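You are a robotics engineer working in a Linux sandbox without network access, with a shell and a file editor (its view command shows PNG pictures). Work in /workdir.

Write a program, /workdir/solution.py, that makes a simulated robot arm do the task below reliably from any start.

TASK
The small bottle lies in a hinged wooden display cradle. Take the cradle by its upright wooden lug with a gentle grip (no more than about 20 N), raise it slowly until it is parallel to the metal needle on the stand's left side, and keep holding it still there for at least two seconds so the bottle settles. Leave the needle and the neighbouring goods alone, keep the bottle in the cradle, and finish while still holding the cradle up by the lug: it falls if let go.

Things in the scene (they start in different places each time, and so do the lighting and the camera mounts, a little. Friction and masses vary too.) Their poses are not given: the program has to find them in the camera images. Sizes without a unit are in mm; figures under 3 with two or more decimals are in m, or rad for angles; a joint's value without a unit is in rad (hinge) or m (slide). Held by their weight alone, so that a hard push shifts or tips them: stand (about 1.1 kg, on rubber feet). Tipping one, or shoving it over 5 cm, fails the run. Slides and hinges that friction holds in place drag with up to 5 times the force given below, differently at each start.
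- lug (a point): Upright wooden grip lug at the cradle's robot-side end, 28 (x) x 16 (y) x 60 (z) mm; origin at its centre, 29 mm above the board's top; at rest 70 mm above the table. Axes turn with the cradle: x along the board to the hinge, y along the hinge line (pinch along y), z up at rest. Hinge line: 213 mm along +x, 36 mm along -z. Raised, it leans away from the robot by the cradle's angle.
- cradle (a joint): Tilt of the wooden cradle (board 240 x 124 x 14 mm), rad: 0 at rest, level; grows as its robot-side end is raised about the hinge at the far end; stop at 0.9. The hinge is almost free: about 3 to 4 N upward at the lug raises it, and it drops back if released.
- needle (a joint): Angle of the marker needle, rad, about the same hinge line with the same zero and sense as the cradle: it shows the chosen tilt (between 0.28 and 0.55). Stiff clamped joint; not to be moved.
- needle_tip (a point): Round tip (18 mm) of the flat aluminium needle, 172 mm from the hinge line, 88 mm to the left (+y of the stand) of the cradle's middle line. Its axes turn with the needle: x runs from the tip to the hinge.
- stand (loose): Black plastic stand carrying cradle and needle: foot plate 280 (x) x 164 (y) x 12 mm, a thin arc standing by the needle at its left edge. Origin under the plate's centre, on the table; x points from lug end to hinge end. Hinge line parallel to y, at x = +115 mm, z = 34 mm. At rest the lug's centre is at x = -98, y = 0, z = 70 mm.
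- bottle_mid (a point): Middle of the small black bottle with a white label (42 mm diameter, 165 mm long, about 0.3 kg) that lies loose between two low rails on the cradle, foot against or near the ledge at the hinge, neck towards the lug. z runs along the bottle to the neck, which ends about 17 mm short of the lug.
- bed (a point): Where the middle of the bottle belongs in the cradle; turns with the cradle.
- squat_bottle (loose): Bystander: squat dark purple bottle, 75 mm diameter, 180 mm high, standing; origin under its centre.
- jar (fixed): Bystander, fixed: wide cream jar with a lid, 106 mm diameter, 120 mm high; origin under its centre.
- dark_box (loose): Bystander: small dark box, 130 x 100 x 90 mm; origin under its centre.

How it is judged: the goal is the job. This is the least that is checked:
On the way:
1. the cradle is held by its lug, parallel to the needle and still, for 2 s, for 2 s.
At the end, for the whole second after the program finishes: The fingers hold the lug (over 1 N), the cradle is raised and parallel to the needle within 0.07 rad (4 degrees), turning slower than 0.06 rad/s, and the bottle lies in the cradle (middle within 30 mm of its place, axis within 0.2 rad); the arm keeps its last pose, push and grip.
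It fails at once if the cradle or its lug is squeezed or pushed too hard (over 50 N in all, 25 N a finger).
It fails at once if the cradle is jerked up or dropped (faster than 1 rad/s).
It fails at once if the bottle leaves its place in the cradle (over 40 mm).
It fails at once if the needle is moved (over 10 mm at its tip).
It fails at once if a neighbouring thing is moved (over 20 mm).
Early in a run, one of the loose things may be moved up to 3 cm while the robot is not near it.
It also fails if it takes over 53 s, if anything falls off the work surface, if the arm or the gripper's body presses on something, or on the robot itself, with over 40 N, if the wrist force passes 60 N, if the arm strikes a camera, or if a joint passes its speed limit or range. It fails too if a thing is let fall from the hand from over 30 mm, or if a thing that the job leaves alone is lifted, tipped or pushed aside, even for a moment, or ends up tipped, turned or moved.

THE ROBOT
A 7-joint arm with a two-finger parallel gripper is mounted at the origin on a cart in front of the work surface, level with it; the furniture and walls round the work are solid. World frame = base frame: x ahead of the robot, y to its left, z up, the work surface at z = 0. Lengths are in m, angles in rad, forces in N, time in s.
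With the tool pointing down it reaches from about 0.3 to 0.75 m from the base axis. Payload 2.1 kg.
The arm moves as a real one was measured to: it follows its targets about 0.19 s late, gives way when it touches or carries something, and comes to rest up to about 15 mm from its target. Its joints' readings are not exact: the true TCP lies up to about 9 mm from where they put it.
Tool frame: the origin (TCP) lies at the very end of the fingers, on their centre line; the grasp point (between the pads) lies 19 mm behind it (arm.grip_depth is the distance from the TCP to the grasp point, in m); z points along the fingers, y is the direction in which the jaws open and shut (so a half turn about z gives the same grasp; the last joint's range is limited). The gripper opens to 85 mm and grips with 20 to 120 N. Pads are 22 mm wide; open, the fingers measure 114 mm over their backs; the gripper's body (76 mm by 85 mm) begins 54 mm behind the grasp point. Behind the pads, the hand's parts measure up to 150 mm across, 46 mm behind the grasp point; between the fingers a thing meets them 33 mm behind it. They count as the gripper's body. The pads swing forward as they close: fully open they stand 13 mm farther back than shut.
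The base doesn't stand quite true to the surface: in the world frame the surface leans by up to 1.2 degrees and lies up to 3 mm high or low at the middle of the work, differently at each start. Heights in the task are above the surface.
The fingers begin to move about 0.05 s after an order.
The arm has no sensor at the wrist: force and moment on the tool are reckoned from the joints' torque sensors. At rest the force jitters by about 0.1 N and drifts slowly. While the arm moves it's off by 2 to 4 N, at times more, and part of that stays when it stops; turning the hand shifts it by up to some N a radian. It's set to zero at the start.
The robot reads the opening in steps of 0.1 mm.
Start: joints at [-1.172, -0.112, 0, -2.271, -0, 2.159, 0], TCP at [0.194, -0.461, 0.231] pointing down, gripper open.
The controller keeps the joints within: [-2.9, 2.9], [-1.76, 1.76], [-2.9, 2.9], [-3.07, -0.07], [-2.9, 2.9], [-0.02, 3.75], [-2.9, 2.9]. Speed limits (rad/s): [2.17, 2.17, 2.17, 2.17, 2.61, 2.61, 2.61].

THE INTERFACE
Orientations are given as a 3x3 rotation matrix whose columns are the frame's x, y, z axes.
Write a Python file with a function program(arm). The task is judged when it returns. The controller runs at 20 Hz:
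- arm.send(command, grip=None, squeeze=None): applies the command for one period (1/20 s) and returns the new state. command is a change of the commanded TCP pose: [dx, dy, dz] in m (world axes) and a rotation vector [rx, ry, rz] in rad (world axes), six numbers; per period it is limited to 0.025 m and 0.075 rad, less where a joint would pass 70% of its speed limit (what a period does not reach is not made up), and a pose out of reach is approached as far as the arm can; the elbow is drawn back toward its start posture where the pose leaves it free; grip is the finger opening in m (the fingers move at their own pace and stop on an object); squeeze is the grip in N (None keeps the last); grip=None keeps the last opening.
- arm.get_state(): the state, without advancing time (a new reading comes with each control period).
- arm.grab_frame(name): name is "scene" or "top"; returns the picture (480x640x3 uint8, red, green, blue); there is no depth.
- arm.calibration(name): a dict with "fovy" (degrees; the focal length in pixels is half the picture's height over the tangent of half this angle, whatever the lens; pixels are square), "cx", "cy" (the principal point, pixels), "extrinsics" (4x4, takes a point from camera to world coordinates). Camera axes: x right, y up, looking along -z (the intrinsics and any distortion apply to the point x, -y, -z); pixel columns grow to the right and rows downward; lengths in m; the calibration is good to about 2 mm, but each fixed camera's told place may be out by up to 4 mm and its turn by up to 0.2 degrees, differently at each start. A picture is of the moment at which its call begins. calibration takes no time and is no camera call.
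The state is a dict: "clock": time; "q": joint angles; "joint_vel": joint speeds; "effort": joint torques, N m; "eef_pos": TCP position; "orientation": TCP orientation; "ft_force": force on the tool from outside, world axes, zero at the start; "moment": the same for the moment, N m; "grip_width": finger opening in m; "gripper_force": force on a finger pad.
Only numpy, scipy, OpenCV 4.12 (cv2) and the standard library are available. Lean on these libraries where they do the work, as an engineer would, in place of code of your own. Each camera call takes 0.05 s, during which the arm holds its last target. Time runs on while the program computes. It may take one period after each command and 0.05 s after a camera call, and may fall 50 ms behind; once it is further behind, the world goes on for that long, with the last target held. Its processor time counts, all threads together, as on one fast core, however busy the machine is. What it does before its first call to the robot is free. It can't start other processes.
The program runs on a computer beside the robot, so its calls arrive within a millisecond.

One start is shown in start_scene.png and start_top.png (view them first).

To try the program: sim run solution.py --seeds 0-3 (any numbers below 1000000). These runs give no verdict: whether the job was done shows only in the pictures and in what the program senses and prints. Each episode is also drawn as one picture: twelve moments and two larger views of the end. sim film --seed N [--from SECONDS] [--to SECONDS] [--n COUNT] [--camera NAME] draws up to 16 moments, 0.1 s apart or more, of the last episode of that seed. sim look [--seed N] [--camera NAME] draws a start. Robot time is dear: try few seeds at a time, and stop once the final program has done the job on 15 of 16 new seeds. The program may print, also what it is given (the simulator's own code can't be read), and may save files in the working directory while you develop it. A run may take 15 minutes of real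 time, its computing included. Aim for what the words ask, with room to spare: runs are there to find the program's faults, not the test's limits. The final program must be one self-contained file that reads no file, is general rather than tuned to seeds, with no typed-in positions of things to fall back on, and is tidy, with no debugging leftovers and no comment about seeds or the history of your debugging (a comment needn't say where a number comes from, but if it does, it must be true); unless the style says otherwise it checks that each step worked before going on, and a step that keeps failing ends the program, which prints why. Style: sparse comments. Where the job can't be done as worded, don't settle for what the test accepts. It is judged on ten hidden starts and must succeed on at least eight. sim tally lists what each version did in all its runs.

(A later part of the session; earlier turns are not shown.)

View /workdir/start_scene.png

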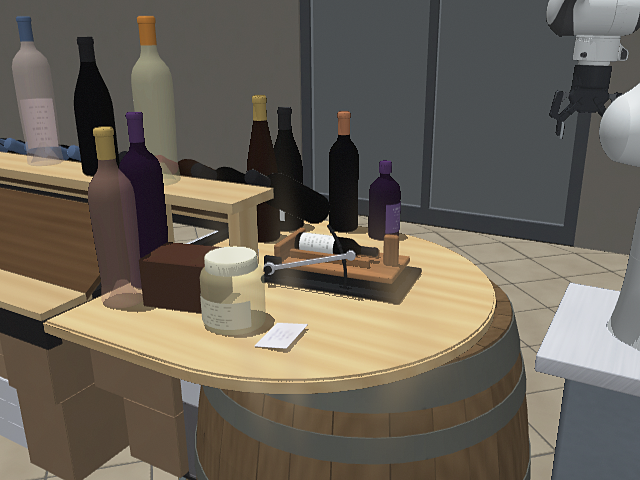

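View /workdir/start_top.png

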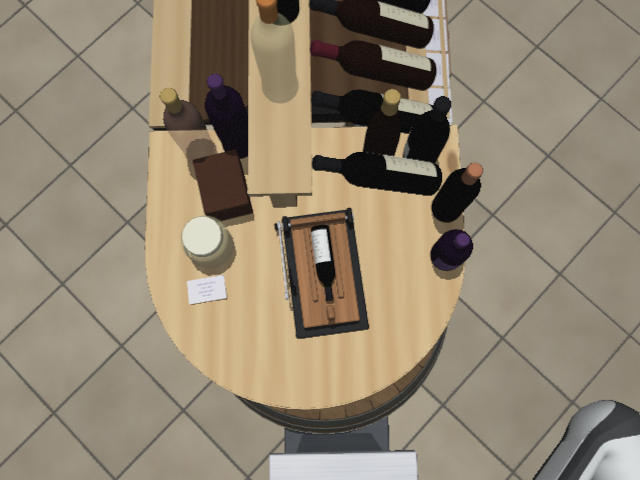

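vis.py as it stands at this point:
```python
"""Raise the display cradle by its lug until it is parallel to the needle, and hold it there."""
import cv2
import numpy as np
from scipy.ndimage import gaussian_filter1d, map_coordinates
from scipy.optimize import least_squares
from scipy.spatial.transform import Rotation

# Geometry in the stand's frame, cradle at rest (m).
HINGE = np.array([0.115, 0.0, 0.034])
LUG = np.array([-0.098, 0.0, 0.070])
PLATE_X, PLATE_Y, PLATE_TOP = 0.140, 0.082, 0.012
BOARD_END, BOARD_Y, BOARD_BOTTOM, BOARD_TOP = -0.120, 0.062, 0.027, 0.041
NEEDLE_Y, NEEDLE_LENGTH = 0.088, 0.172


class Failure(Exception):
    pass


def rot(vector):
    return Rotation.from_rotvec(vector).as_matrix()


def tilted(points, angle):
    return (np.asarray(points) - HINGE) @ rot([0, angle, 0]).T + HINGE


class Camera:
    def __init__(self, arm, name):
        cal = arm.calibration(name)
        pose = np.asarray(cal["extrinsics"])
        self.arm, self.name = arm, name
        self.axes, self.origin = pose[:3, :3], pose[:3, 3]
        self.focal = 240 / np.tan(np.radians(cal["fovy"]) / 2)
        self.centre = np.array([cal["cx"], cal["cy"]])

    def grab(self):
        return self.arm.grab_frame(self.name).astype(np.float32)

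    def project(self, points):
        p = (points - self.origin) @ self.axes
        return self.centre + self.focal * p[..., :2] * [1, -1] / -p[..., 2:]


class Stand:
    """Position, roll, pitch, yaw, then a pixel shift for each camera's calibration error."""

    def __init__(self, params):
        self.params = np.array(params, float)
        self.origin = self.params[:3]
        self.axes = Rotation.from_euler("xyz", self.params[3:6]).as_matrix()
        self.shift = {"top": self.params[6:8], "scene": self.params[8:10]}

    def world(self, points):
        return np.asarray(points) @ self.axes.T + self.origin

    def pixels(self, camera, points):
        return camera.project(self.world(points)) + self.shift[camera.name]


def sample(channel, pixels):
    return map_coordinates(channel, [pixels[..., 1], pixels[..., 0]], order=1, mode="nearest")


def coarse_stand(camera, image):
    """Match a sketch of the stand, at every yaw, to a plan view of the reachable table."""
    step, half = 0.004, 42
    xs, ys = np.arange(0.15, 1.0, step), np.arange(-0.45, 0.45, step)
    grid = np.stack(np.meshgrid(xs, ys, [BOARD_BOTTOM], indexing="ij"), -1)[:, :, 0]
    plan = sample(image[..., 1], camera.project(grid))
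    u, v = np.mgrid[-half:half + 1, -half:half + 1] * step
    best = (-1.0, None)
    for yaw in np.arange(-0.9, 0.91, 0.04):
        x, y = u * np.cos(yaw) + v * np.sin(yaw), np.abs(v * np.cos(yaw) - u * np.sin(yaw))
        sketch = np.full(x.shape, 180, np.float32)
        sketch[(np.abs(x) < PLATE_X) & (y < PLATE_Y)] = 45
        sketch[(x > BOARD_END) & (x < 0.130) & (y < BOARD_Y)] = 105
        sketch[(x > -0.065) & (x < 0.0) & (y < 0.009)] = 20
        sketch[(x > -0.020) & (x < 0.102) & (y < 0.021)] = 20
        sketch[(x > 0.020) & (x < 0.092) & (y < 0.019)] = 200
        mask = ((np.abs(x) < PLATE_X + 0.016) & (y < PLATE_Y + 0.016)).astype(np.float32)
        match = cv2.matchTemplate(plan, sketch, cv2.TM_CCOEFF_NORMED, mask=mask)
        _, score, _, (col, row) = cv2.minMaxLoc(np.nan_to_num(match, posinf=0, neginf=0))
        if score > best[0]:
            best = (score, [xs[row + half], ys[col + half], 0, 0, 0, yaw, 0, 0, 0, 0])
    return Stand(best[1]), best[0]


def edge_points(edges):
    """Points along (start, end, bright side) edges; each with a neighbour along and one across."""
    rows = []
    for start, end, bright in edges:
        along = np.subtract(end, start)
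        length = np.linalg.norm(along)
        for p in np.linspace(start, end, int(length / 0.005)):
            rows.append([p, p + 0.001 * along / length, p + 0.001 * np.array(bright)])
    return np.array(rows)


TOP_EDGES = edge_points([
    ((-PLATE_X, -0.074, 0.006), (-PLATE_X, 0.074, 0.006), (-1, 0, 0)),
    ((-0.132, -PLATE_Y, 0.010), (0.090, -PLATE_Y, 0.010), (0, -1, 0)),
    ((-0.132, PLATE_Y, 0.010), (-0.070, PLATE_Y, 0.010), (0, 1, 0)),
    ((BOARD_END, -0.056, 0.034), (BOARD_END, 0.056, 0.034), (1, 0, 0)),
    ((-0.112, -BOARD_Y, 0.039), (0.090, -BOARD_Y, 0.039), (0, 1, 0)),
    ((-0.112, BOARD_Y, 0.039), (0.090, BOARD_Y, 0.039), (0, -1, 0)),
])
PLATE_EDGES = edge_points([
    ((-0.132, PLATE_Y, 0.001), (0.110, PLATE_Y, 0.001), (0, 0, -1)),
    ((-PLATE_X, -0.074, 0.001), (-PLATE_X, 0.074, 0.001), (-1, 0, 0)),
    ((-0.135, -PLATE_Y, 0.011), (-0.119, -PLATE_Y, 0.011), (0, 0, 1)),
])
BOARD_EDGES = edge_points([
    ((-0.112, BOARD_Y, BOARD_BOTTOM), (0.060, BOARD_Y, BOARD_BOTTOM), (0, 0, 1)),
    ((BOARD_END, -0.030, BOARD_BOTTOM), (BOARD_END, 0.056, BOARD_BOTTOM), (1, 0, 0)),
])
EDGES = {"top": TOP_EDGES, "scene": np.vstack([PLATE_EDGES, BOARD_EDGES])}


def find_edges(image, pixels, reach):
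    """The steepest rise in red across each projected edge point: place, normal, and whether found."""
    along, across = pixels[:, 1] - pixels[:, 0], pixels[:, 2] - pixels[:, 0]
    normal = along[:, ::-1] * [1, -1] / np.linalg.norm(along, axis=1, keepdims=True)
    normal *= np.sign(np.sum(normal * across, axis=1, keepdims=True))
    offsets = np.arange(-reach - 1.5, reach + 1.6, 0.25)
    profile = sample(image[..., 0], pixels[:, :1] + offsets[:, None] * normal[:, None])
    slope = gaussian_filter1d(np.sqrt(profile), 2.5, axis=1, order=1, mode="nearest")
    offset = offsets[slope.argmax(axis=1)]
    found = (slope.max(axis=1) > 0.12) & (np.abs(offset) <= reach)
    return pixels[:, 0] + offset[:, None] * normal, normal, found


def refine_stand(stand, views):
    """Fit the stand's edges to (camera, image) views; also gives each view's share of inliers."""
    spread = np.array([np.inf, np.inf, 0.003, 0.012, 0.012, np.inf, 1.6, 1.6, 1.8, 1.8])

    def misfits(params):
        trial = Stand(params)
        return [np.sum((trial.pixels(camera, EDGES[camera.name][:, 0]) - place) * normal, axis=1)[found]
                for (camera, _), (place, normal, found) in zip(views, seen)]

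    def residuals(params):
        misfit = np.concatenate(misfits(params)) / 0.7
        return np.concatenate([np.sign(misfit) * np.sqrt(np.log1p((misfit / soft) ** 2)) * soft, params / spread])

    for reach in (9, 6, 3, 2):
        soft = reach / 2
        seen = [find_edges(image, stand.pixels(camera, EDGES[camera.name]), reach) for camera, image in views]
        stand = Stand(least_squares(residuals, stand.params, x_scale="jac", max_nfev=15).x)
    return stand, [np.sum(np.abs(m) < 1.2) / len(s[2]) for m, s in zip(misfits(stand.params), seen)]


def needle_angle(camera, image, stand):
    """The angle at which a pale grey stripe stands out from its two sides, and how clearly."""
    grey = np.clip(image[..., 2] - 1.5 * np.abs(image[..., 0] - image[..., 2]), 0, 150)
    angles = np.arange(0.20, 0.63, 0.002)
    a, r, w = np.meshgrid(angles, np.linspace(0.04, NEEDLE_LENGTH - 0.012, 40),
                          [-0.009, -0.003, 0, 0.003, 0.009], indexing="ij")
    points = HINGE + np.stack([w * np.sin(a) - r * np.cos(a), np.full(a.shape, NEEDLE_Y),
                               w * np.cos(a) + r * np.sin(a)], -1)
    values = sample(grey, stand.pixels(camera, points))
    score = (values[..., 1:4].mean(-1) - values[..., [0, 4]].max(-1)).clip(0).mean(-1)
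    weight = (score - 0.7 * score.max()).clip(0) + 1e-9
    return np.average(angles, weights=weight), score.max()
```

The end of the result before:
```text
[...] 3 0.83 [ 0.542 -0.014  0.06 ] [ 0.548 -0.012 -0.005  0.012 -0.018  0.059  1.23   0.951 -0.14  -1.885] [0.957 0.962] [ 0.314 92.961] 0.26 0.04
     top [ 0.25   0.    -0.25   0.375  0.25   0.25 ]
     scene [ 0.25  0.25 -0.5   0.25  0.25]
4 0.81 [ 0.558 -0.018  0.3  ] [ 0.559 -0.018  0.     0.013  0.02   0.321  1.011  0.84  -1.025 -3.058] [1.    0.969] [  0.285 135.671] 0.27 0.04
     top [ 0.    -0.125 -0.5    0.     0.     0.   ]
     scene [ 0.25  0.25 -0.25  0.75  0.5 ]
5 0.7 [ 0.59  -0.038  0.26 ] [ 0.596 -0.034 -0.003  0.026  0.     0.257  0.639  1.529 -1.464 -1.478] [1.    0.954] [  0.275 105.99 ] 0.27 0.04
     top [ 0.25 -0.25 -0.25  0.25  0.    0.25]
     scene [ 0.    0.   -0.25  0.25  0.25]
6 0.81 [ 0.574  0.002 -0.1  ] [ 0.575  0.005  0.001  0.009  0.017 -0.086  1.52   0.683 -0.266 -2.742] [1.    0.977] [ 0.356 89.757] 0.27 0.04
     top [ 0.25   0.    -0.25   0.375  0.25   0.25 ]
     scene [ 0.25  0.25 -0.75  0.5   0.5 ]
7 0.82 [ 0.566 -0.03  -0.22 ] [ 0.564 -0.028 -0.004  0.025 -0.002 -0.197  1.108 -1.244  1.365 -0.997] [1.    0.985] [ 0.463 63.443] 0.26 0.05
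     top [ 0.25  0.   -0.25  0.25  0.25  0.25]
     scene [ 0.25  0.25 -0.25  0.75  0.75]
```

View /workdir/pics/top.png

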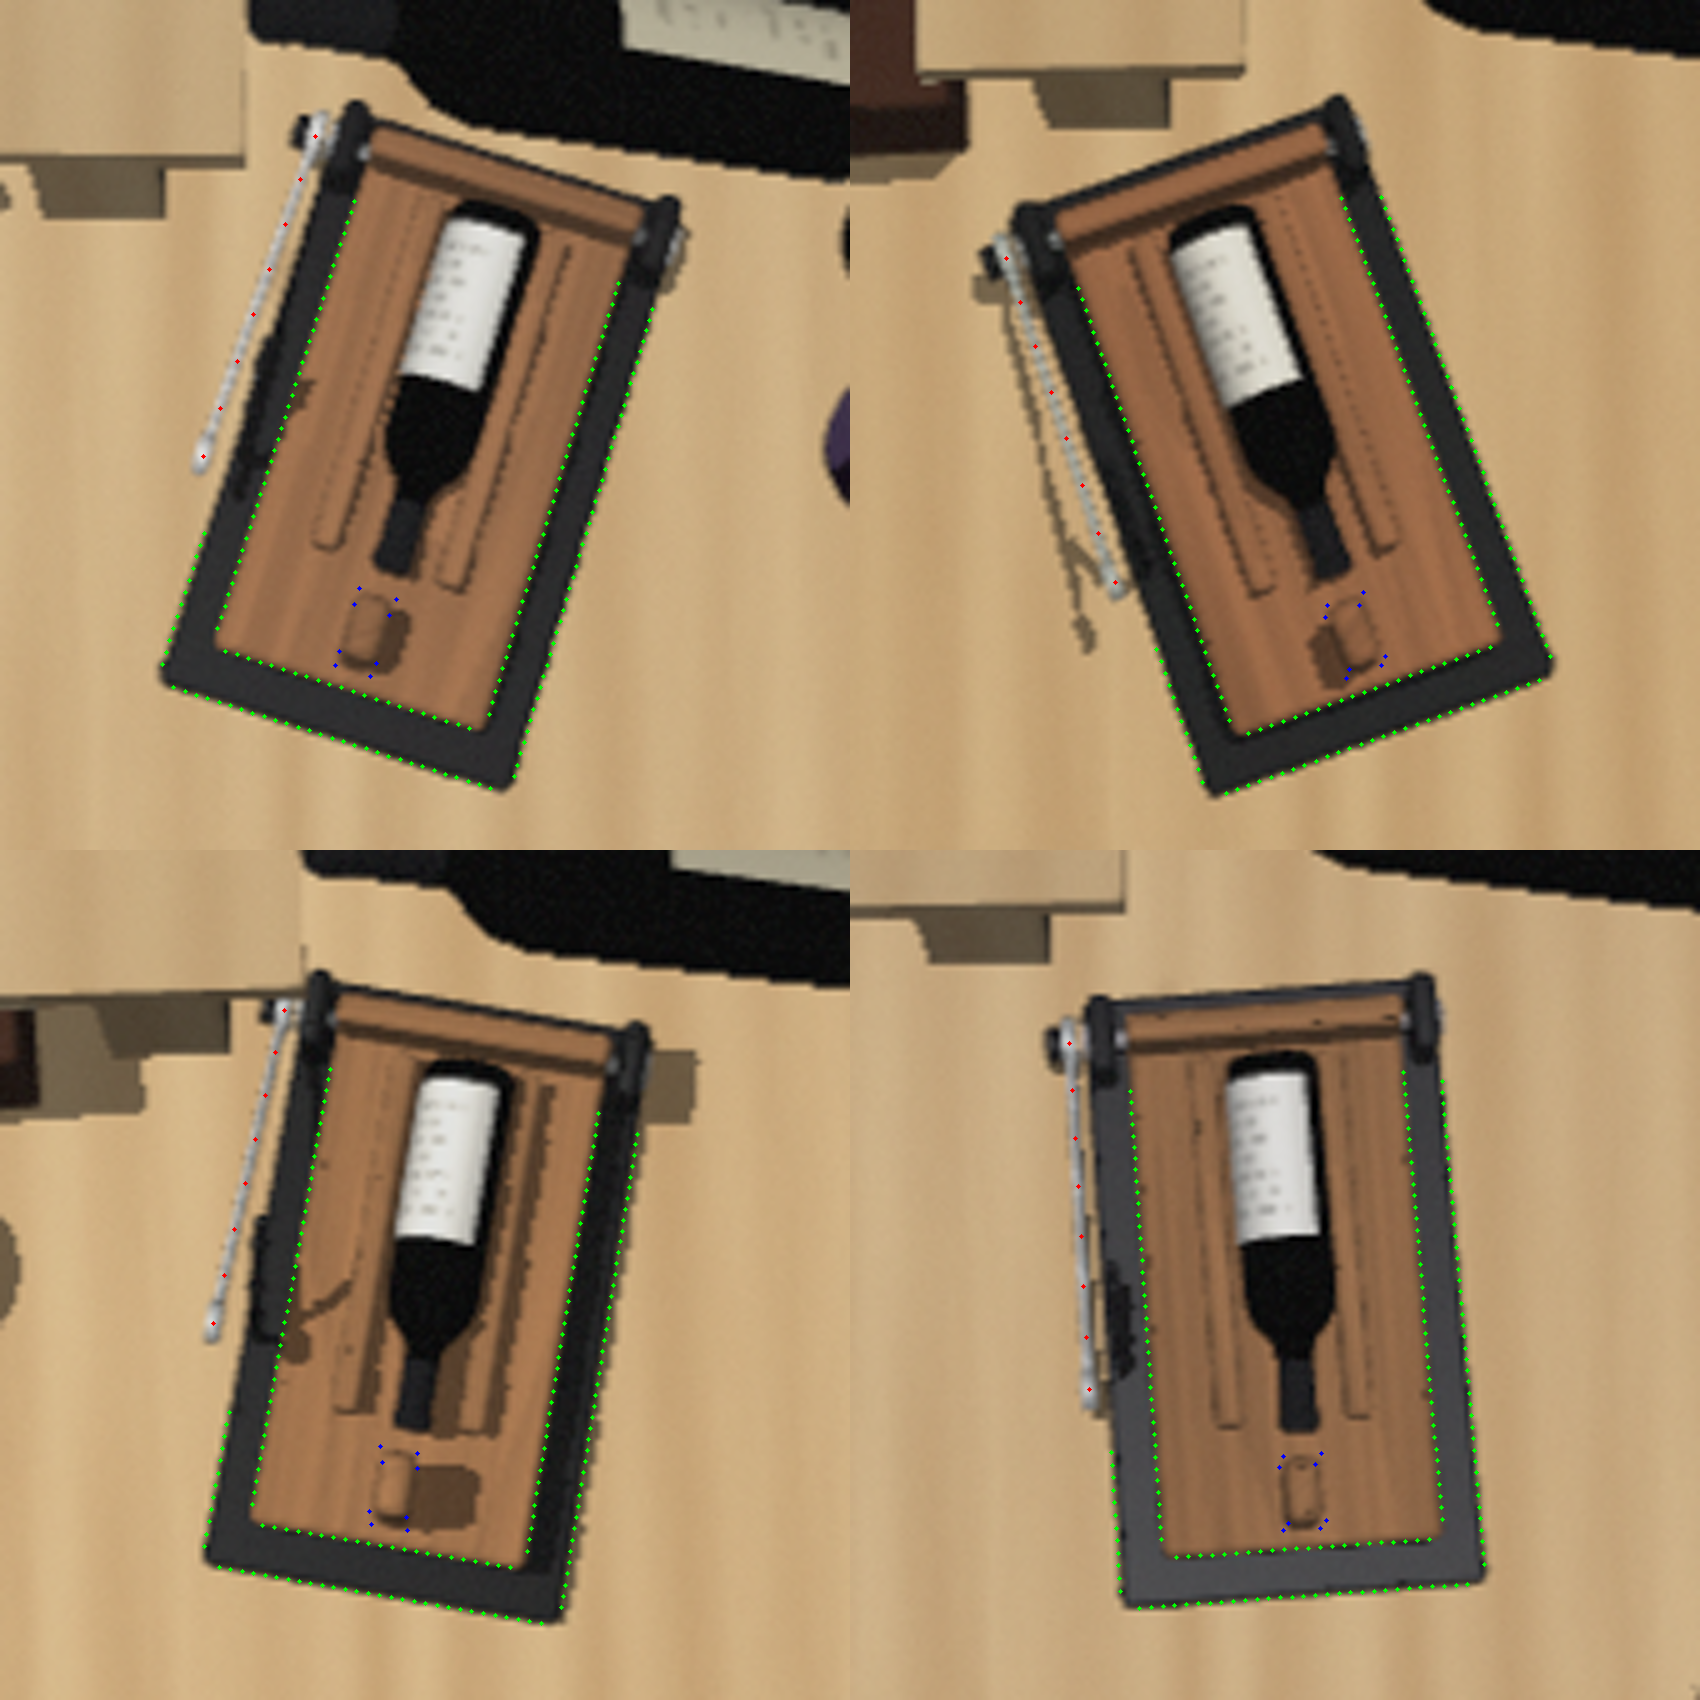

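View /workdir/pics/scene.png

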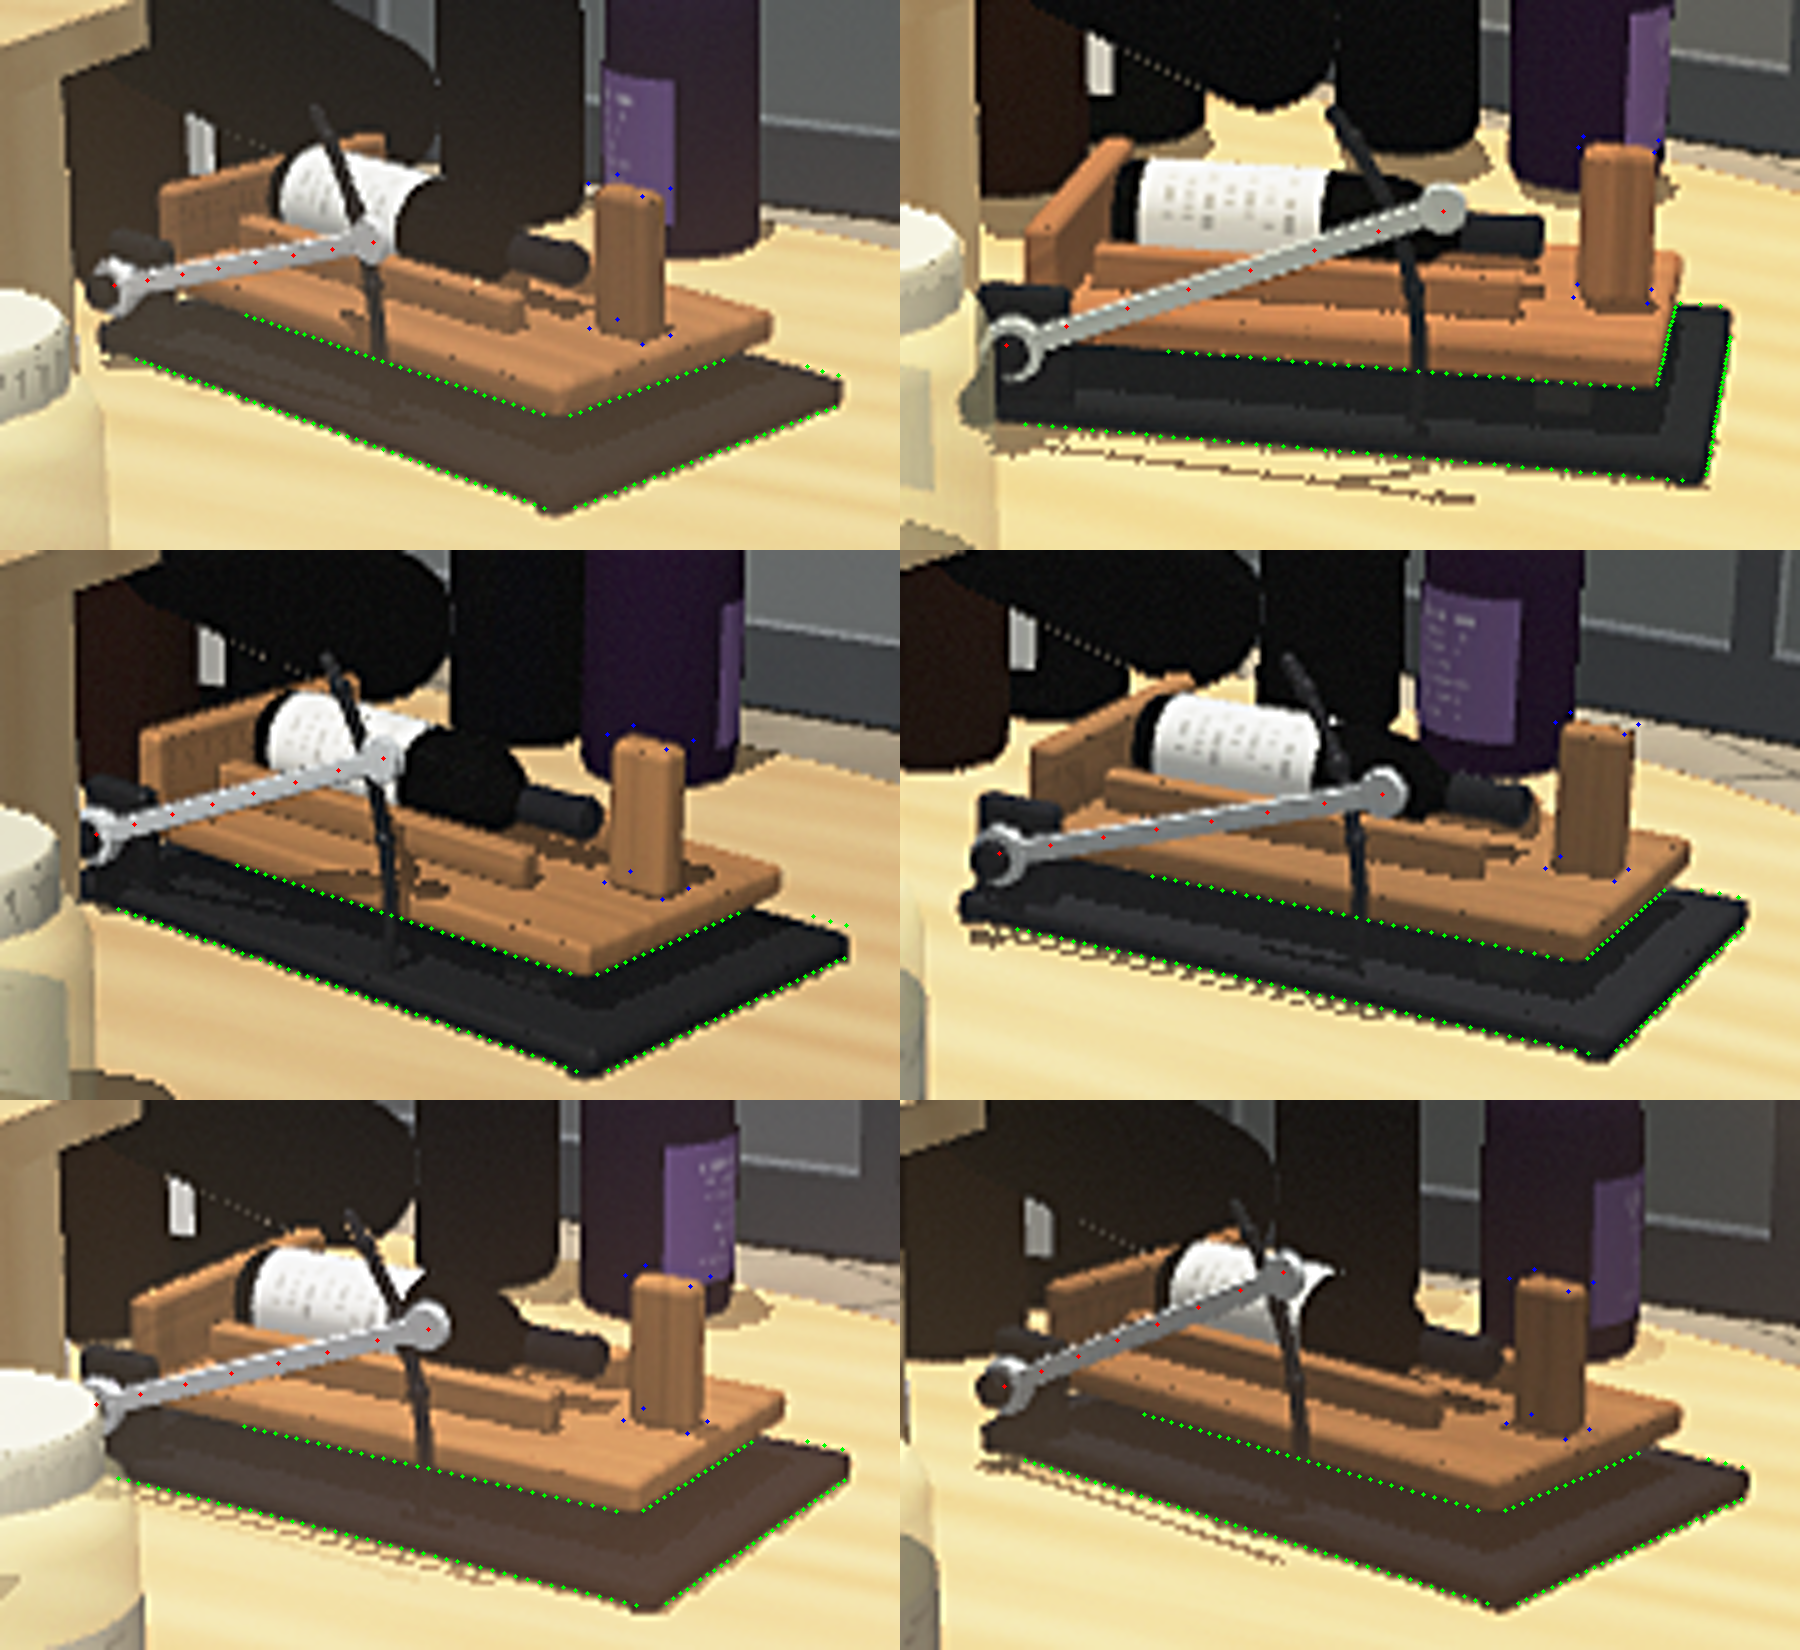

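```bash
cd /workdir; sed -i 's/0.003, 0.012, 0.012, np.inf/0.003, 0.003, 0.012, np.inf/' vis.py
cat vis.py > e1.py; cat >> e1.py <<'E'

def program(arm):
    np.set_printoptions(precision=1,suppress=True,linewidth=200)
    V=[(c,c.grab()) for c in (Camera(arm,'top'),Camera(arm,'scene'))]
    s,_=refine_stand(coarse_stand(*V[0])[0],V)
    st=arm.get_state(); C=[st['eef_pos'].copy(),st['orientation'].copy()]
    R=s.axes@np.diag([1,-1,-1]); G=s.world(LUG+[0,0,0.011-arm.grip_depth]); k=[0]
    def send(p,r,tag,every=4,**kw):
        st=arm.send(np.r_[p-C[0],Rotation.from_matrix(r@C[1].T).as_rotvec()],**kw); C[:]=p,r
        k[0]+=1
        if k[0]%every==0: print(tag,round(st['clock'],2),'c',(p-G)@s.axes*1e3,'m',(st['eef_pos']-G)@s.axes*1e3,'r',Rotation.from_matrix(st['orientation']@r.T).as_rotvec()@s.axes*1e3,'F',st['ft_force']@s.axes,round(st['grip_width']*1e3,1),round(st['gripper_force'],1))
        return st
    def move(p,r,T,tag,every=4,**kw):
        p0,r0=C; w=Rotation.from_matrix(r@r0.T).as_rotvec()
        for u in np.linspace(0,1,int(T*20)+1)[1:]:
            u=u*u*(3-2*u); st=send(p0+u*(p-p0),rot(u*w)@r0,tag,every,**kw)
        return st
    H=G+[0,0,.08]
    move(H,R,3,'go',10,grip=.06,squeeze=20); move(H,R,1,'w')
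    move(G,R,1.5,'dn'); st=move(G,R,1,'w')
    for i in range(50):
        st=send(C[0]+.1*(G-st['eef_pos']),rot(.1*Rotation.from_matrix(R@st['orientation'].T).as_rotvec())@C[1],'int')
    st=move(*C,.6,'w'); F0=st['ft_force']
    for w in np.arange(.06,.01,-.0005):
        st=send(*C,'cl',1 if w<.034 else 8,grip=w)
        if np.linalg.norm(st['ft_force']-F0)>5 or st['gripper_force']>8: break
    move(*C,.5,'w',2)
    move(*C,.5,'op',2,grip=.06)
    p=C[0].copy()
    for y in np.r_[np.linspace(0,.012,40),np.linspace(.012,-.012,80)]: send(p+s.axes[:,1]*y,C[1],'y',5)
E
sim run e1.py --seeds 0
```

```text
seed 0: ran (22.83 s, 0.28 s of it while the program computed)
  peaks (forces smoothed over 0.04 s; joint_speed as a share of its limit): {'wrist_N': 4.3, 'joint_speed': 0.19}
  printed:
    go 0.88 c [-143.3 -492.8  161.1] m [-149.5 -520.2  162.1] r [  7.9   8.9 -40.2] F [-1.  -1.6  0.5] 60.0 0.0
    go 1.38 c [-114.8 -394.2  144.9] m [-122.9 -441.1  148.1] r [  9.   23.8 -52. ] F [-1.6  0.3 -1.6] 60.0 0.0
    go 1.88 c [ -77.7 -266.   123.8] m [ -87.8 -316.8  129.3] r [  3.9  22.5 -62.6] F [-2.4 -0.8 -1.1] 60.0 0.0
    go 2.38 c [ -40.6 -137.8  102.7] m [ -56.3 -185.3  112.6] r [-12.4   8.2 -58.4] F [-3.9 -1.1 -1.1] 60.0 0.0
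    go 2.88 c [-12.1 -39.2  86.5] m [-31.  -72.1  93.9] r [  1.5   0.7 -45.2] F [-3.4 -1.7 -0.4] 60.0 0.0
    go 3.38 c [-0.7  0.3 80. ] m [-11.7  -7.1  81.8] r [ 5.8  7.3 -4.5] F [-4.3 -2.3 -0.1] 60.0 0.0
    w 3.58 c [-0.7  0.3 80. ] m [-8.6 -0.3 79.7] r [8.1 9.7 5.8] F [-5.9 -1.8 -0.1] 60.0 0.0
    w 3.78 c [-0.7  0.3 80. ] m [-7.2 -1.1 79.3] r [ 8.5 10.1  3.9] F [-5.5 -2.1 -0.8] 60.0 0.0
    w 3.98 c [-0.7  0.3 80. ] m [-7.  -1.3 79.4] r [8.4 9.8 3.4] F [-5.6 -2.1 -0.7] 60.0 0.0
    w 4.18 c [-0.7  0.3 80. ] m [-7.1 -1.1 79.4] r [8.1 9.8 3.9] F [-5.6 -1.9 -0.6] 60.0 0.0
    w 4.38 c [-0.7  0.3 80. ] m [-7.1 -1.2 79.4] r [7.9 9.8 3.9] F [-5.5 -2.  -0.8] 60.0 0.0
    dn 4.58 c [-0.7  0.3 76.1] m [-7.1 -1.2 79.3] r [7.7 9.9 3.9] F [-5.4 -2.  -0.6] 60.0 0.0
    dn 4.78 c [-0.6  0.2 66. ] m [-6.6 -0.9 76.6] r [ 8.6 10.2  4.2] F [-5.4 -2.3 -0.1] 60.0 0.0
    dn 4.98 c [-0.5  0.2 51.8] m [-4.7 -0.4 67.8] r [ 9.7 10.6  6. ] F [-4.9 -2.6 -0.2] 60.0 0.0
    dn 5.18 c [-0.3  0.1 36. ] m [-3.1 -0.1 53.7] r [10.2 11.8  6.1] F [-5.4 -3.6  1.1] 60.0 0.0
    dn 5.38 c [-0.2  0.1 20.7] m [-2.7 -0.1 37.3] r [10.  13.1  5.9] F [-4.6 -1.2  0.9] 60.0 0.0
    dn 5.58 c [-0.1  0.   8.3] m [-2.6 -0.2 21.9] r [ 9.9 13.9  5.8] F [-4.4 -2.3 -0.2] 60.0 0.0
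    dn 5.78 c [-0.  0.  1.] m [-2.4 -0.1  9.5] r [ 9.8 14.7  5.6] F [-4.1 -1.9  0.1] 60.0 0.0
    w 5.98 c [0. 0. 0.] m [-2.3 -0.   2. ] r [ 9.8 15.6  5.5] F [-3.9 -1.9  0.2] 60.0 0.0
    w 6.18 c [0. 0. 0.] m [-2.1 -0.2  0.4] r [ 8.5 15.1  5.8] F [-4.1 -1.3 -0.3] 60.0 0.0
    w 6.38 c [0. 0. 0.] m [-1.9 -0.4  0.4] r [ 7.  14.2  6.3] F [-3.9 -1.2 -0.4] 60.0 0.0
    w 6.58 c [0. 0. 0.] m [-1.8 -0.6  0.3] r [ 5.4 13.7  6.6] F [-4.1 -1.2 -0.3] 60.0 0.0
    w 6.78 c [0. 0. 0.] m [-1.8 -0.9  0.2] r [ 4.  13.2  6.9] F [-4.4 -1.1 -0.4] 60.0 0.0
    int 6.98 c [ 0.3  0.2 -0. ] m [-1.7 -1.1  0.1] r [ 3.2 15.4  8.5] F [-4.7 -0.9 -0.5] 60.0 0.0
    int 7.18 c [ 0.9  0.6 -0.1] m [-0.9 -0.9  0.3] r [ 3.6 16.9 11.7] F [-4.9 -0.8 -0.3] 60.0 0.0
    int 7.38 c [ 1.1  0.9 -0.3] m [ 0.  -0.2  0.6] r [ 4.2 16.  12.2] F [-4.4 -1.5 -0.8] 60.0 0.0
    int 7.58 c [ 1.   0.9 -0.5] m [0.6 0.3 0.7] r [ 4.5 14.9 11.3] F [-3.8 -1.3 -1. ] 60.0 0.0
    int 7.78 c [ 0.8  0.7 -0.8] m [0.6 0.3 0.4] r [ 4.2 14.1 10.4] F [-3.6 -0.7 -1.3] 60.0 0.0
    int 7.98 c [ 0.5  0.6 -0.9] m [0.4 0.1 0. ] r [ 3.5 13.7 10. ] F [-3.4 -1.  -0.9] 60.0 0.0
    int 8.18 c [ 0.4  0.6 -0.9] m [ 0.3 -0.1 -0.2] r [ 2.5 13.3 10.1] F [-3.3 -0.7 -0.8] 60.0 0.0
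    int 8.38 c [ 0.3  0.7 -0.8] m [ 0.3 -0.3 -0.3] r [ 1.2 12.9 10.5] F [-3.5 -1.  -0.4] 60.0 0.0
    int 8.58 c [ 0.2  0.8 -0.7] m [ 0.3 -0.4 -0.3] r [-0.3 12.5 10.9] F [-3.5 -0.9 -0.4] 60.0 0.0
    int 8.78 c [ 0.1  1.  -0.5] m [ 0.3 -0.5 -0.3] r [-2.  12.  11.3] F [-3.5 -0.9 -0.4] 60.0 0.0
    int 8.98 c [-0.1  1.2 -0.4] m [ 0.3 -0.6 -0.4] r [-3.8 11.5 11.8] F [-3.6 -1.1 -0.3] 60.0 0.0
    int 9.18 c [-0.2  1.4 -0.3] m [ 0.4 -0.6 -0.4] r [-5.8 11.  12.3] F [-3.8 -1.2 -0.3] 60.0 0.0
    int 9.38 c [-0.4  1.7 -0.1] m [ 0.4 -0.7 -0.4] r [-7.9 10.4 12.9] F [-3.6 -1.  -0.3] 60.0 0.0
    w 9.58 c [-0.4  1.7 -0.1] m [ 0.4 -0.8 -0.4] r [-8.3 10.3 12.9] F [-3.7 -1.3 -0.3] 60.0 0.0
    w 9.78 c [-0.4  1.7 -0.1] m [ 0.4 -0.9 -0.4] r [-8.7 10.2 13. ] F [-3.6 -1.6 -0.3] 60.0 0.0
    w 9.98 c [-0.4  1.7 -0.1] m [ 0.4 -0.9 -0.4] r [-9.2 10.  13.1] F [-3.6 -1.7  0. ] 60.0 0.0
    cl 10.38 c [-0.4  1.7 -0.1] m [ 0.5 -1.1 -0.4] r [-10.    9.8  13.2] F [-3.6 -1.7 -0. ] 57.1 0.0
    cl 10.78 c [-0.4  1.7 -0.1] m [ 0.5 -1.2 -0.4] r [-10.6   9.6  13.4] F [-3.7 -1.6  0.1] 53.0 0.0
    cl 11.18 c [-0.4  1.7 -0.1] m [ 0.5 -1.3 -0.4] r [-11.2   9.4  13.5] F [-3.7 -1.6 -0.1] 49.0 0.0
    cl 11.58 c [-0.4  1.7 -0.1] m [ 0.6 -1.3 -0.4] r [-11.5   9.3  13.3] F [-3.9 -1.6 -0.2] 45.0 0.0
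    cl 11.98 c [-0.4  1.7 -0.1] m [ 0.6 -1.3 -0.5] r [-11.6   9.3  13. ] F [-3.7 -1.5 -0.2] 41.1 0.0
    cl 12.38 c [-0.4  1.7 -0.1] m [ 0.6 -1.3 -0.5] r [-11.7   9.3  12.6] F [-3.8 -1.5 -0.2] 37.0 0.0
    cl 12.63 c [-0.4  1.7 -0.1] m [ 0.5 -1.3 -0.5] r [-11.7   9.3  12.3] F [-3.8 -1.4 -0.2] 34.5 0.0
    cl 12.68 c [-0.4  1.7 -0.1] m [ 0.6 -1.3 -0.5] r [-11.7   9.3  12.3] F [-3.7 -1.5 -0.2] 34.0 0.0
    cl 12.73 c [-0.4  1.7 -0.1] m [ 0.5 -1.3 -0.5] r [-11.7   9.3  12.3] F [-3.8 -1.4 -0.2] 33.5 0.0
    cl 12.78 c [-0.4  1.7 -0.1] m [ 0.5 -1.3 -0.5] r [-11.8   9.3  12.3] F [-3.7 -1.4 -0.2] 33.0 0.0
    cl 12.83 c [-0.4  1.7 -0.1] m [ 0.5 -1.3 -0.5] r [-11.7   9.3  12.2] F [-3.7 -1.4 -0.2] 32.5 0.0
    cl 12.88 c [-0.4  1.7 -0.1] m [ 0.6 -1.3 -0.5] r [-11.8   9.2  12.2] F [-3.7 -1.4 -0.2] 32.0 0.0
    cl 12.93 c [-0.4  1.7 -0.1] m [ 0.5 -1.3 -0.5] r [-11.8   9.3  12.1] F [-3.7 -1.4 -0.2] 31.5 0.0
    cl 12.98 c [-0.4  1.7 -0.1] m [ 0.5 -1.3 -0.5] r [-11.8   9.3  12.1] F [-3.7 -1.5 -0.2] 31.0 0.0
    cl 13.03 c [-0.4  1.7 -0.1] m [ 0.5 -1.3 -0.5] r [-11.8   9.3  12.1] F [-3.6 -1.4 -0.2] 30.5 0.0
    cl 13.08 c [-0.4  1.7 -0.1] m [ 0.5 -1.3 -0.5] r [-11.8   9.3  12. ] F [-3.6 -1.4 -0.1] 30.0 0.0
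    cl 13.13 c [-0.4  1.7 -0.1] m [ 0.5 -1.3 -0.5] r [-11.8   9.3  12. ] F [-3.7 -1.4 -0.1] 29.5 0.0
    cl 13.18 c [-0.4  1.7 -0.1] m [ 0.5 -1.3 -0.5] r [-11.8   9.3  12. ] F [-3.6 -1.4 -0.2] 29.0 0.0
    cl 13.23 c [-0.4  1.7 -0.1] m [ 0.5 -1.3 -0.5] r [-11.8   9.2  12. ] F [-3.7 -1.5 -0.1] 28.5 0.0
    cl 13.28 c [-0.4  1.7 -0.1] m [ 0.5 -1.3 -0.5] r [-11.8   9.3  11.9] F [-3.6 -1.6 -0.2] 28.0 0.0
    cl 13.33 c [-0.4  1.7 -0.1] m [ 0.5 -1.3 -0.5] r [-11.8   9.3  11.9] F [-3.7 -1.6 -0.2] 27.5 0.0
    cl 13.38 c [-0.4  1.7 -0.1] m [ 0.5 -1.3 -0.5] r [-11.8   9.3  11.8] F [-3.7 -1.5 -0.2] 27.0 0.0
    cl 13.43 c [-0.4  1.7 -0.1] m [ 0.5 -1.2 -0.5] r [-11.8   9.2  11.8] F [-3.8 -1.5 -0.1] 26.5 0.0
    cl 13.48 c [-0.4  1.7 -0.1] m [ 0.5 -1.2 -0.5] r [-11.8   9.2  11.8] F [-3.8 -1.5 -0.2] 26.0 0.0
    cl 13.53 c [-0.4  1.7 -0.1] m [ 0.5 -1.3 -0.5] r [-11.8   9.2  11.8] F [-3.8 -1.5 -0.2] 25.6 0.0
    cl 13.58 c [-0.4  1.7 -0.1] m [ 0.5 -1.3 -0.5] r [-11.8   9.2  11.7] F [-3.8 -1.5 -0.1] 25.1 0.0
    cl 13.63 c [-0.4  1.7 -0.1] m [ 0.5 -1.3 -0.5] r [-11.8   9.2  11.7] F [-3.8 -1.6 -0.1] 24.6 0.0
    cl 13.68 c [-0.4  1.7 -0.1] m [ 0.5 -1.3 -0.5] r [-11.8   9.2  11.7] F [-3.8 -1.5 -0.2] 24.1 0.0
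    cl 13.73 c [-0.4  1.7 -0.1] m [ 0.5 -1.3 -0.5] r [-11.8   9.2  11.7] F [-3.7 -1.5 -0.2] 23.6 0.0
    cl 13.78 c [-0.4  1.7 -0.1] m [ 0.5 -1.3 -0.5] r [-11.8   9.2  11.6] F [-3.8 -1.5 -0.1] 23.1 0.0
    cl 13.83 c [-0.4  1.7 -0.1] m [ 0.5 -1.3 -0.5] r [-11.8   9.2  11.6] F [-3.8 -1.6 -0.2] 22.6 0.0
    cl 13.88 c [-0.4  1.7 -0.1] m [ 0.5 -1.3 -0.5] r [-11.9   9.2  11.6] F [-3.8 -1.5 -0.1] 22.1 0.0
    cl 13.93 c [-0.4  1.7 -0.1] m [ 0.5 -1.2 -0.5] r [-11.9   9.2  11.6] F [-3.8 -1.5 -0.1] 21.5 0.0
    cl 13.98 c [-0.4  1.7 -0.1] m [ 0.6 -1.4 -0.5] r [-11.9   9.3  11.2] F [-4.  -1.5  0.2] 21.0 0.0
    cl 14.03 c [-0.4  1.7 -0.1] m [ 0.6 -1.7 -0.5] r [-12.    9.3  10.7] F [-3.7 -1.2 -0.3] 20.5 0.0
    cl 14.08 c [-0.4  1.7 -0.1] m [ 0.7 -1.9 -0.5] r [-12.1   9.3  10.3] F [-3.8 -1.3 -0.1] 20.0 0.0
    cl 14.13 c [-0.4  1.7 -0.1] m [ 0.7 -2.2 -0.6] r [-12.2   9.3   9.8] F [-3.8 -1.3 -0.3] 19.5 0.0
    cl 14.18 c [-0.4  1.7 -0.1] m [ 0.7 -2.4 -0.6] r [-12.3   9.4   9.4] F [-3.8 -1.5  0.1] 19.0 0.1
    cl 14.23 c [-0.4  1.7 -0.1] m [ 0.8 -2.7 -0.6] r [-12.4   9.5   9. ] F [-4.2 -1.6  0.1] 18.5 0.1
    cl 14.28 c [-0.4  1.7 -0.1] m [ 0.8 -2.9 -0.6] r [-12.5   9.5   8.5] F [-4.2 -1.7  0.2] 18.0 0.2
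    cl 14.33 c [-0.4  1.7 -0.1] m [ 0.8 -3.2 -0.7] r [-12.6   9.5   8.1] F [-4.3 -2.   0.2] 17.5 0.2
    cl 14.38 c [-0.4  1.7 -0.1] m [ 0.8 -3.4 -0.7] r [-12.7   9.6   7.7] F [-4.3 -2.2  0.4] 17.0 0.3
    cl 14.43 c [-0.4  1.7 -0.1] m [ 0.9 -3.6 -0.7] r [-12.8   9.6   7.2] F [-4.2 -2.5  0.3] 16.5 0.3
    cl 14.48 c [-0.4  1.7 -0.1] m [ 0.9 -3.7 -0.7] r [-12.8   9.7   7.1] F [-5.  -3.3  2.2] 16.1 7.0
    cl 14.53 c [-0.4  1.7 -0.1] m [ 0.9 -3.7 -0.7] r [-12.8   9.6   7.1] F [-5.7 -3.9  3.3] 15.9 18.7
    w 14.58 c [-0.4  1.7 -0.1] m [ 0.9 -3.7 -0.7] r [-12.8   9.6   7.1] F [-5.9 -3.9  3. ] 15.9 19.5
    w 14.68 c [-0.4  1.7 -0.1] m [ 0.9 -3.7 -0.7] r [-12.8   9.6   7.1] F [-5.9 -4.   3. ] 15.9 19.5
    w 14.78 c [-0.4  1.7 -0.1] m [ 0.9 -3.7 -0.7] r [-12.8   9.7   7.1] F [-5.9 -4.   3. ] 15.9 19.5
    w 14.88 c [-0.4  1.7 -0.1] m [ 0.9 -3.7 -0.7] r [-12.8   9.6   7.1] F [-5.9 -4.   3. ] 15.9 19.5
    w 14.98 c [-0.4  1.7 -0.1] m [ 0.9 -3.7 -0.7] r [-12.8   9.6   7.1] F [-5.9 -4.   3. ] 15.9 19.5
    op 15.08 c [-0.4  1.7 -0.1] m [ 0.9 -3.7 -0.7] r [-12.9   9.7   7.1] F [-5.9 -4.   3. ] 15.9 19.5
    op 15.18 c [-0.4  1.7 -0.1] m [ 0.7 -3.1 -0.7] r [-12.7   9.4   8.2] F [-4.3 -2.2  0. ] 29.2 0.0
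    op 15.28 c [-0.4  1.7 -0.1] m [ 0.5 -2.  -0.7] r [-12.4   9.2   9.9] F [-4.  -2.6  0.1] 44.1 0.0
    op 15.38 c [-0.4  1.7 -0.1] m [ 0.3 -1.4 -0.7] r [-12.2   9.2  11. ] F [-4.1 -3.  -0.2] 58.7 0.0
    op 15.48 c [-0.4  1.7 -0.1] m [ 0.3 -1.3 -0.7] r [-12.2   9.2  11.1] F [-4.2 -3.  -0.3] 60.0 0.0
    y 15.63 c [-0.4  2.  -0.1] m [ 0.3 -1.3 -0.7] r [-12.1   9.2  11.1] F [-4.  -3.  -0.4] 60.0 0.0
    y 15.88 c [-0.4  3.6 -0.1] m [ 0.2 -1.  -0.7] r [-12.1   9.1  11.6] F [-4.3 -2.9 -0.4] 60.0 0.0
    y 16.13 c [-0.4  5.1 -0.1] m [-0.2  0.4 -0.7] r [-11.9   9.1  13.9] F [-4.6 -2.5 -0.5] 60.0 0.0
    y 16.38 c [-0.4  6.6 -0.1] m [-0.5  1.7 -0.7] r [-11.6   9.   16.1] F [-4.9 -2.8 -0.2] 60.0 0.0
    y 16.63 c [-0.4  8.2 -0.1] m [-0.9  2.9 -0.7] r [-11.4   8.9  17.9] F [-4.6 -2.3 -0.6] 60.0 0.0
    y 16.88 c [-0.4  9.7 -0.1] m [-1.3  4.2 -0.7] r [-11.4   8.8  18.2] F [-4.  -2.5 -0.7] 60.0 0.0
    y 17.13 c [-0.4 11.3 -0.1] m [-1.7  5.6 -0.7] r [-11.4   8.6  18.1] F [-4.  -2.7 -0.2] 60.0 0.0
    y 17.38 c [-0.4 12.8 -0.1] m [-2.1  6.9 -0.7] r [-11.3   8.5  18. ] F [-3.7 -3.3 -0.8] 60.0 0.0
    y 17.63 c [-0.4 13.4 -0.1] m [-2.5  8.3 -0.7] r [-11.3   8.3  17.9] F [-4.3 -4.1 -2. ] 60.0 0.0
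    y 17.88 c [-0.4 11.9 -0.1] m [-2.6  8.6 -0.7] r [-11.3   8.3  18.1] F [-4.7 -3.8 -1.8] 60.0 0.0
    y 18.13 c [-0.4 10.4 -0.1] m [-2.4  8.1 -0.7] r [-11.5   8.2  17. ] F [-4.3 -3.  -1.4] 60.0 0.0
    y 18.38 c [-0.4  8.9 -0.1] m [-2.   6.9 -0.7] r [-11.9   8.1  14.7] F [-4.2 -3.3 -1.3] 60.0 0.0
    y 18.63 c [-0.4  7.3 -0.1] m [-1.7  5.8 -0.7] r [-12.2   8.   12.7] F [-4.2 -2.9 -1.1] 60.0 0.0
    y 18.88 c [-0.4  5.8 -0.1] m [-1.3  4.8 -0.6] r [-12.6   7.9  10.7] F [-4.  -2.7 -1.1] 60.0 0.0
    y 19.13 c [-0.4  4.3 -0.1] m [-1.   3.7 -0.6] r [-12.9   7.8   8.6] F [-3.5 -2.4 -1.1] 60.0 0.0
    y 19.38 c [-0.4  2.8 -0.1] m [-0.7  2.7 -0.6] r [-13.3   7.7   6.7] F [-4.3 -2.2 -1.6] 60.0 0.0
    y 19.63 c [-0.4  1.3 -0.1] m [-0.3  1.7 -0.6] r [-13.6   7.5   4.7] F [-3.8 -1.1 -0.8] 60.0 0.0
    y 19.88 c [-0.4 -0.3 -0.1] m [ 0.   0.6 -0.6] r [-13.9   7.4   2.7] F [-4.1 -1.2 -0.6] 60.0 0.0
    y 20.13 c [-0.4 -1.8 -0.1] m [ 0.1 -0.5 -0.8] r [-14.4   7.8   0.8] F [-4.2 -0.6 -0.1] 60.0 0.0
    y 20.38 c [-0.4 -3.3 -0.1] m [ 0.  -1.7 -1.1] r [-14.8   8.5  -1.5] F [-3.8 -1.5 -0.4] 60.0 0.0
    y 20.63 c [-0.4 -4.8 -0.1] m [ 0.1 -3.1 -1.3] r [-15.    8.9  -4.2] F [-3.1 -1.  -0.9] 60.0 0.0
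    y 20.88 c [-0.4 -6.3 -0.1] m [ 0.2 -4.5 -1.6] r [-15.1   9.1  -6.8] F [-3.6 -1.1 -0.3] 60.0 0.0
    y 21.13 c [-0.4 -7.9 -0.1] m [ 0.3 -5.9 -1.8] r [-15.2   9.3  -7.7] F [-3.8 -1.1 -0.4] 60.0 0.0
    y 21.38 c [-0.4 -9.4 -0.1] m [ 0.4 -7.4 -2.1] r [-15.4   9.5  -7.8] F [-4.3 -0.7  0.5] 60.0 0.0
seed 0 drawn, picture: /workdir/pics/film_9_0.png
1 run
```

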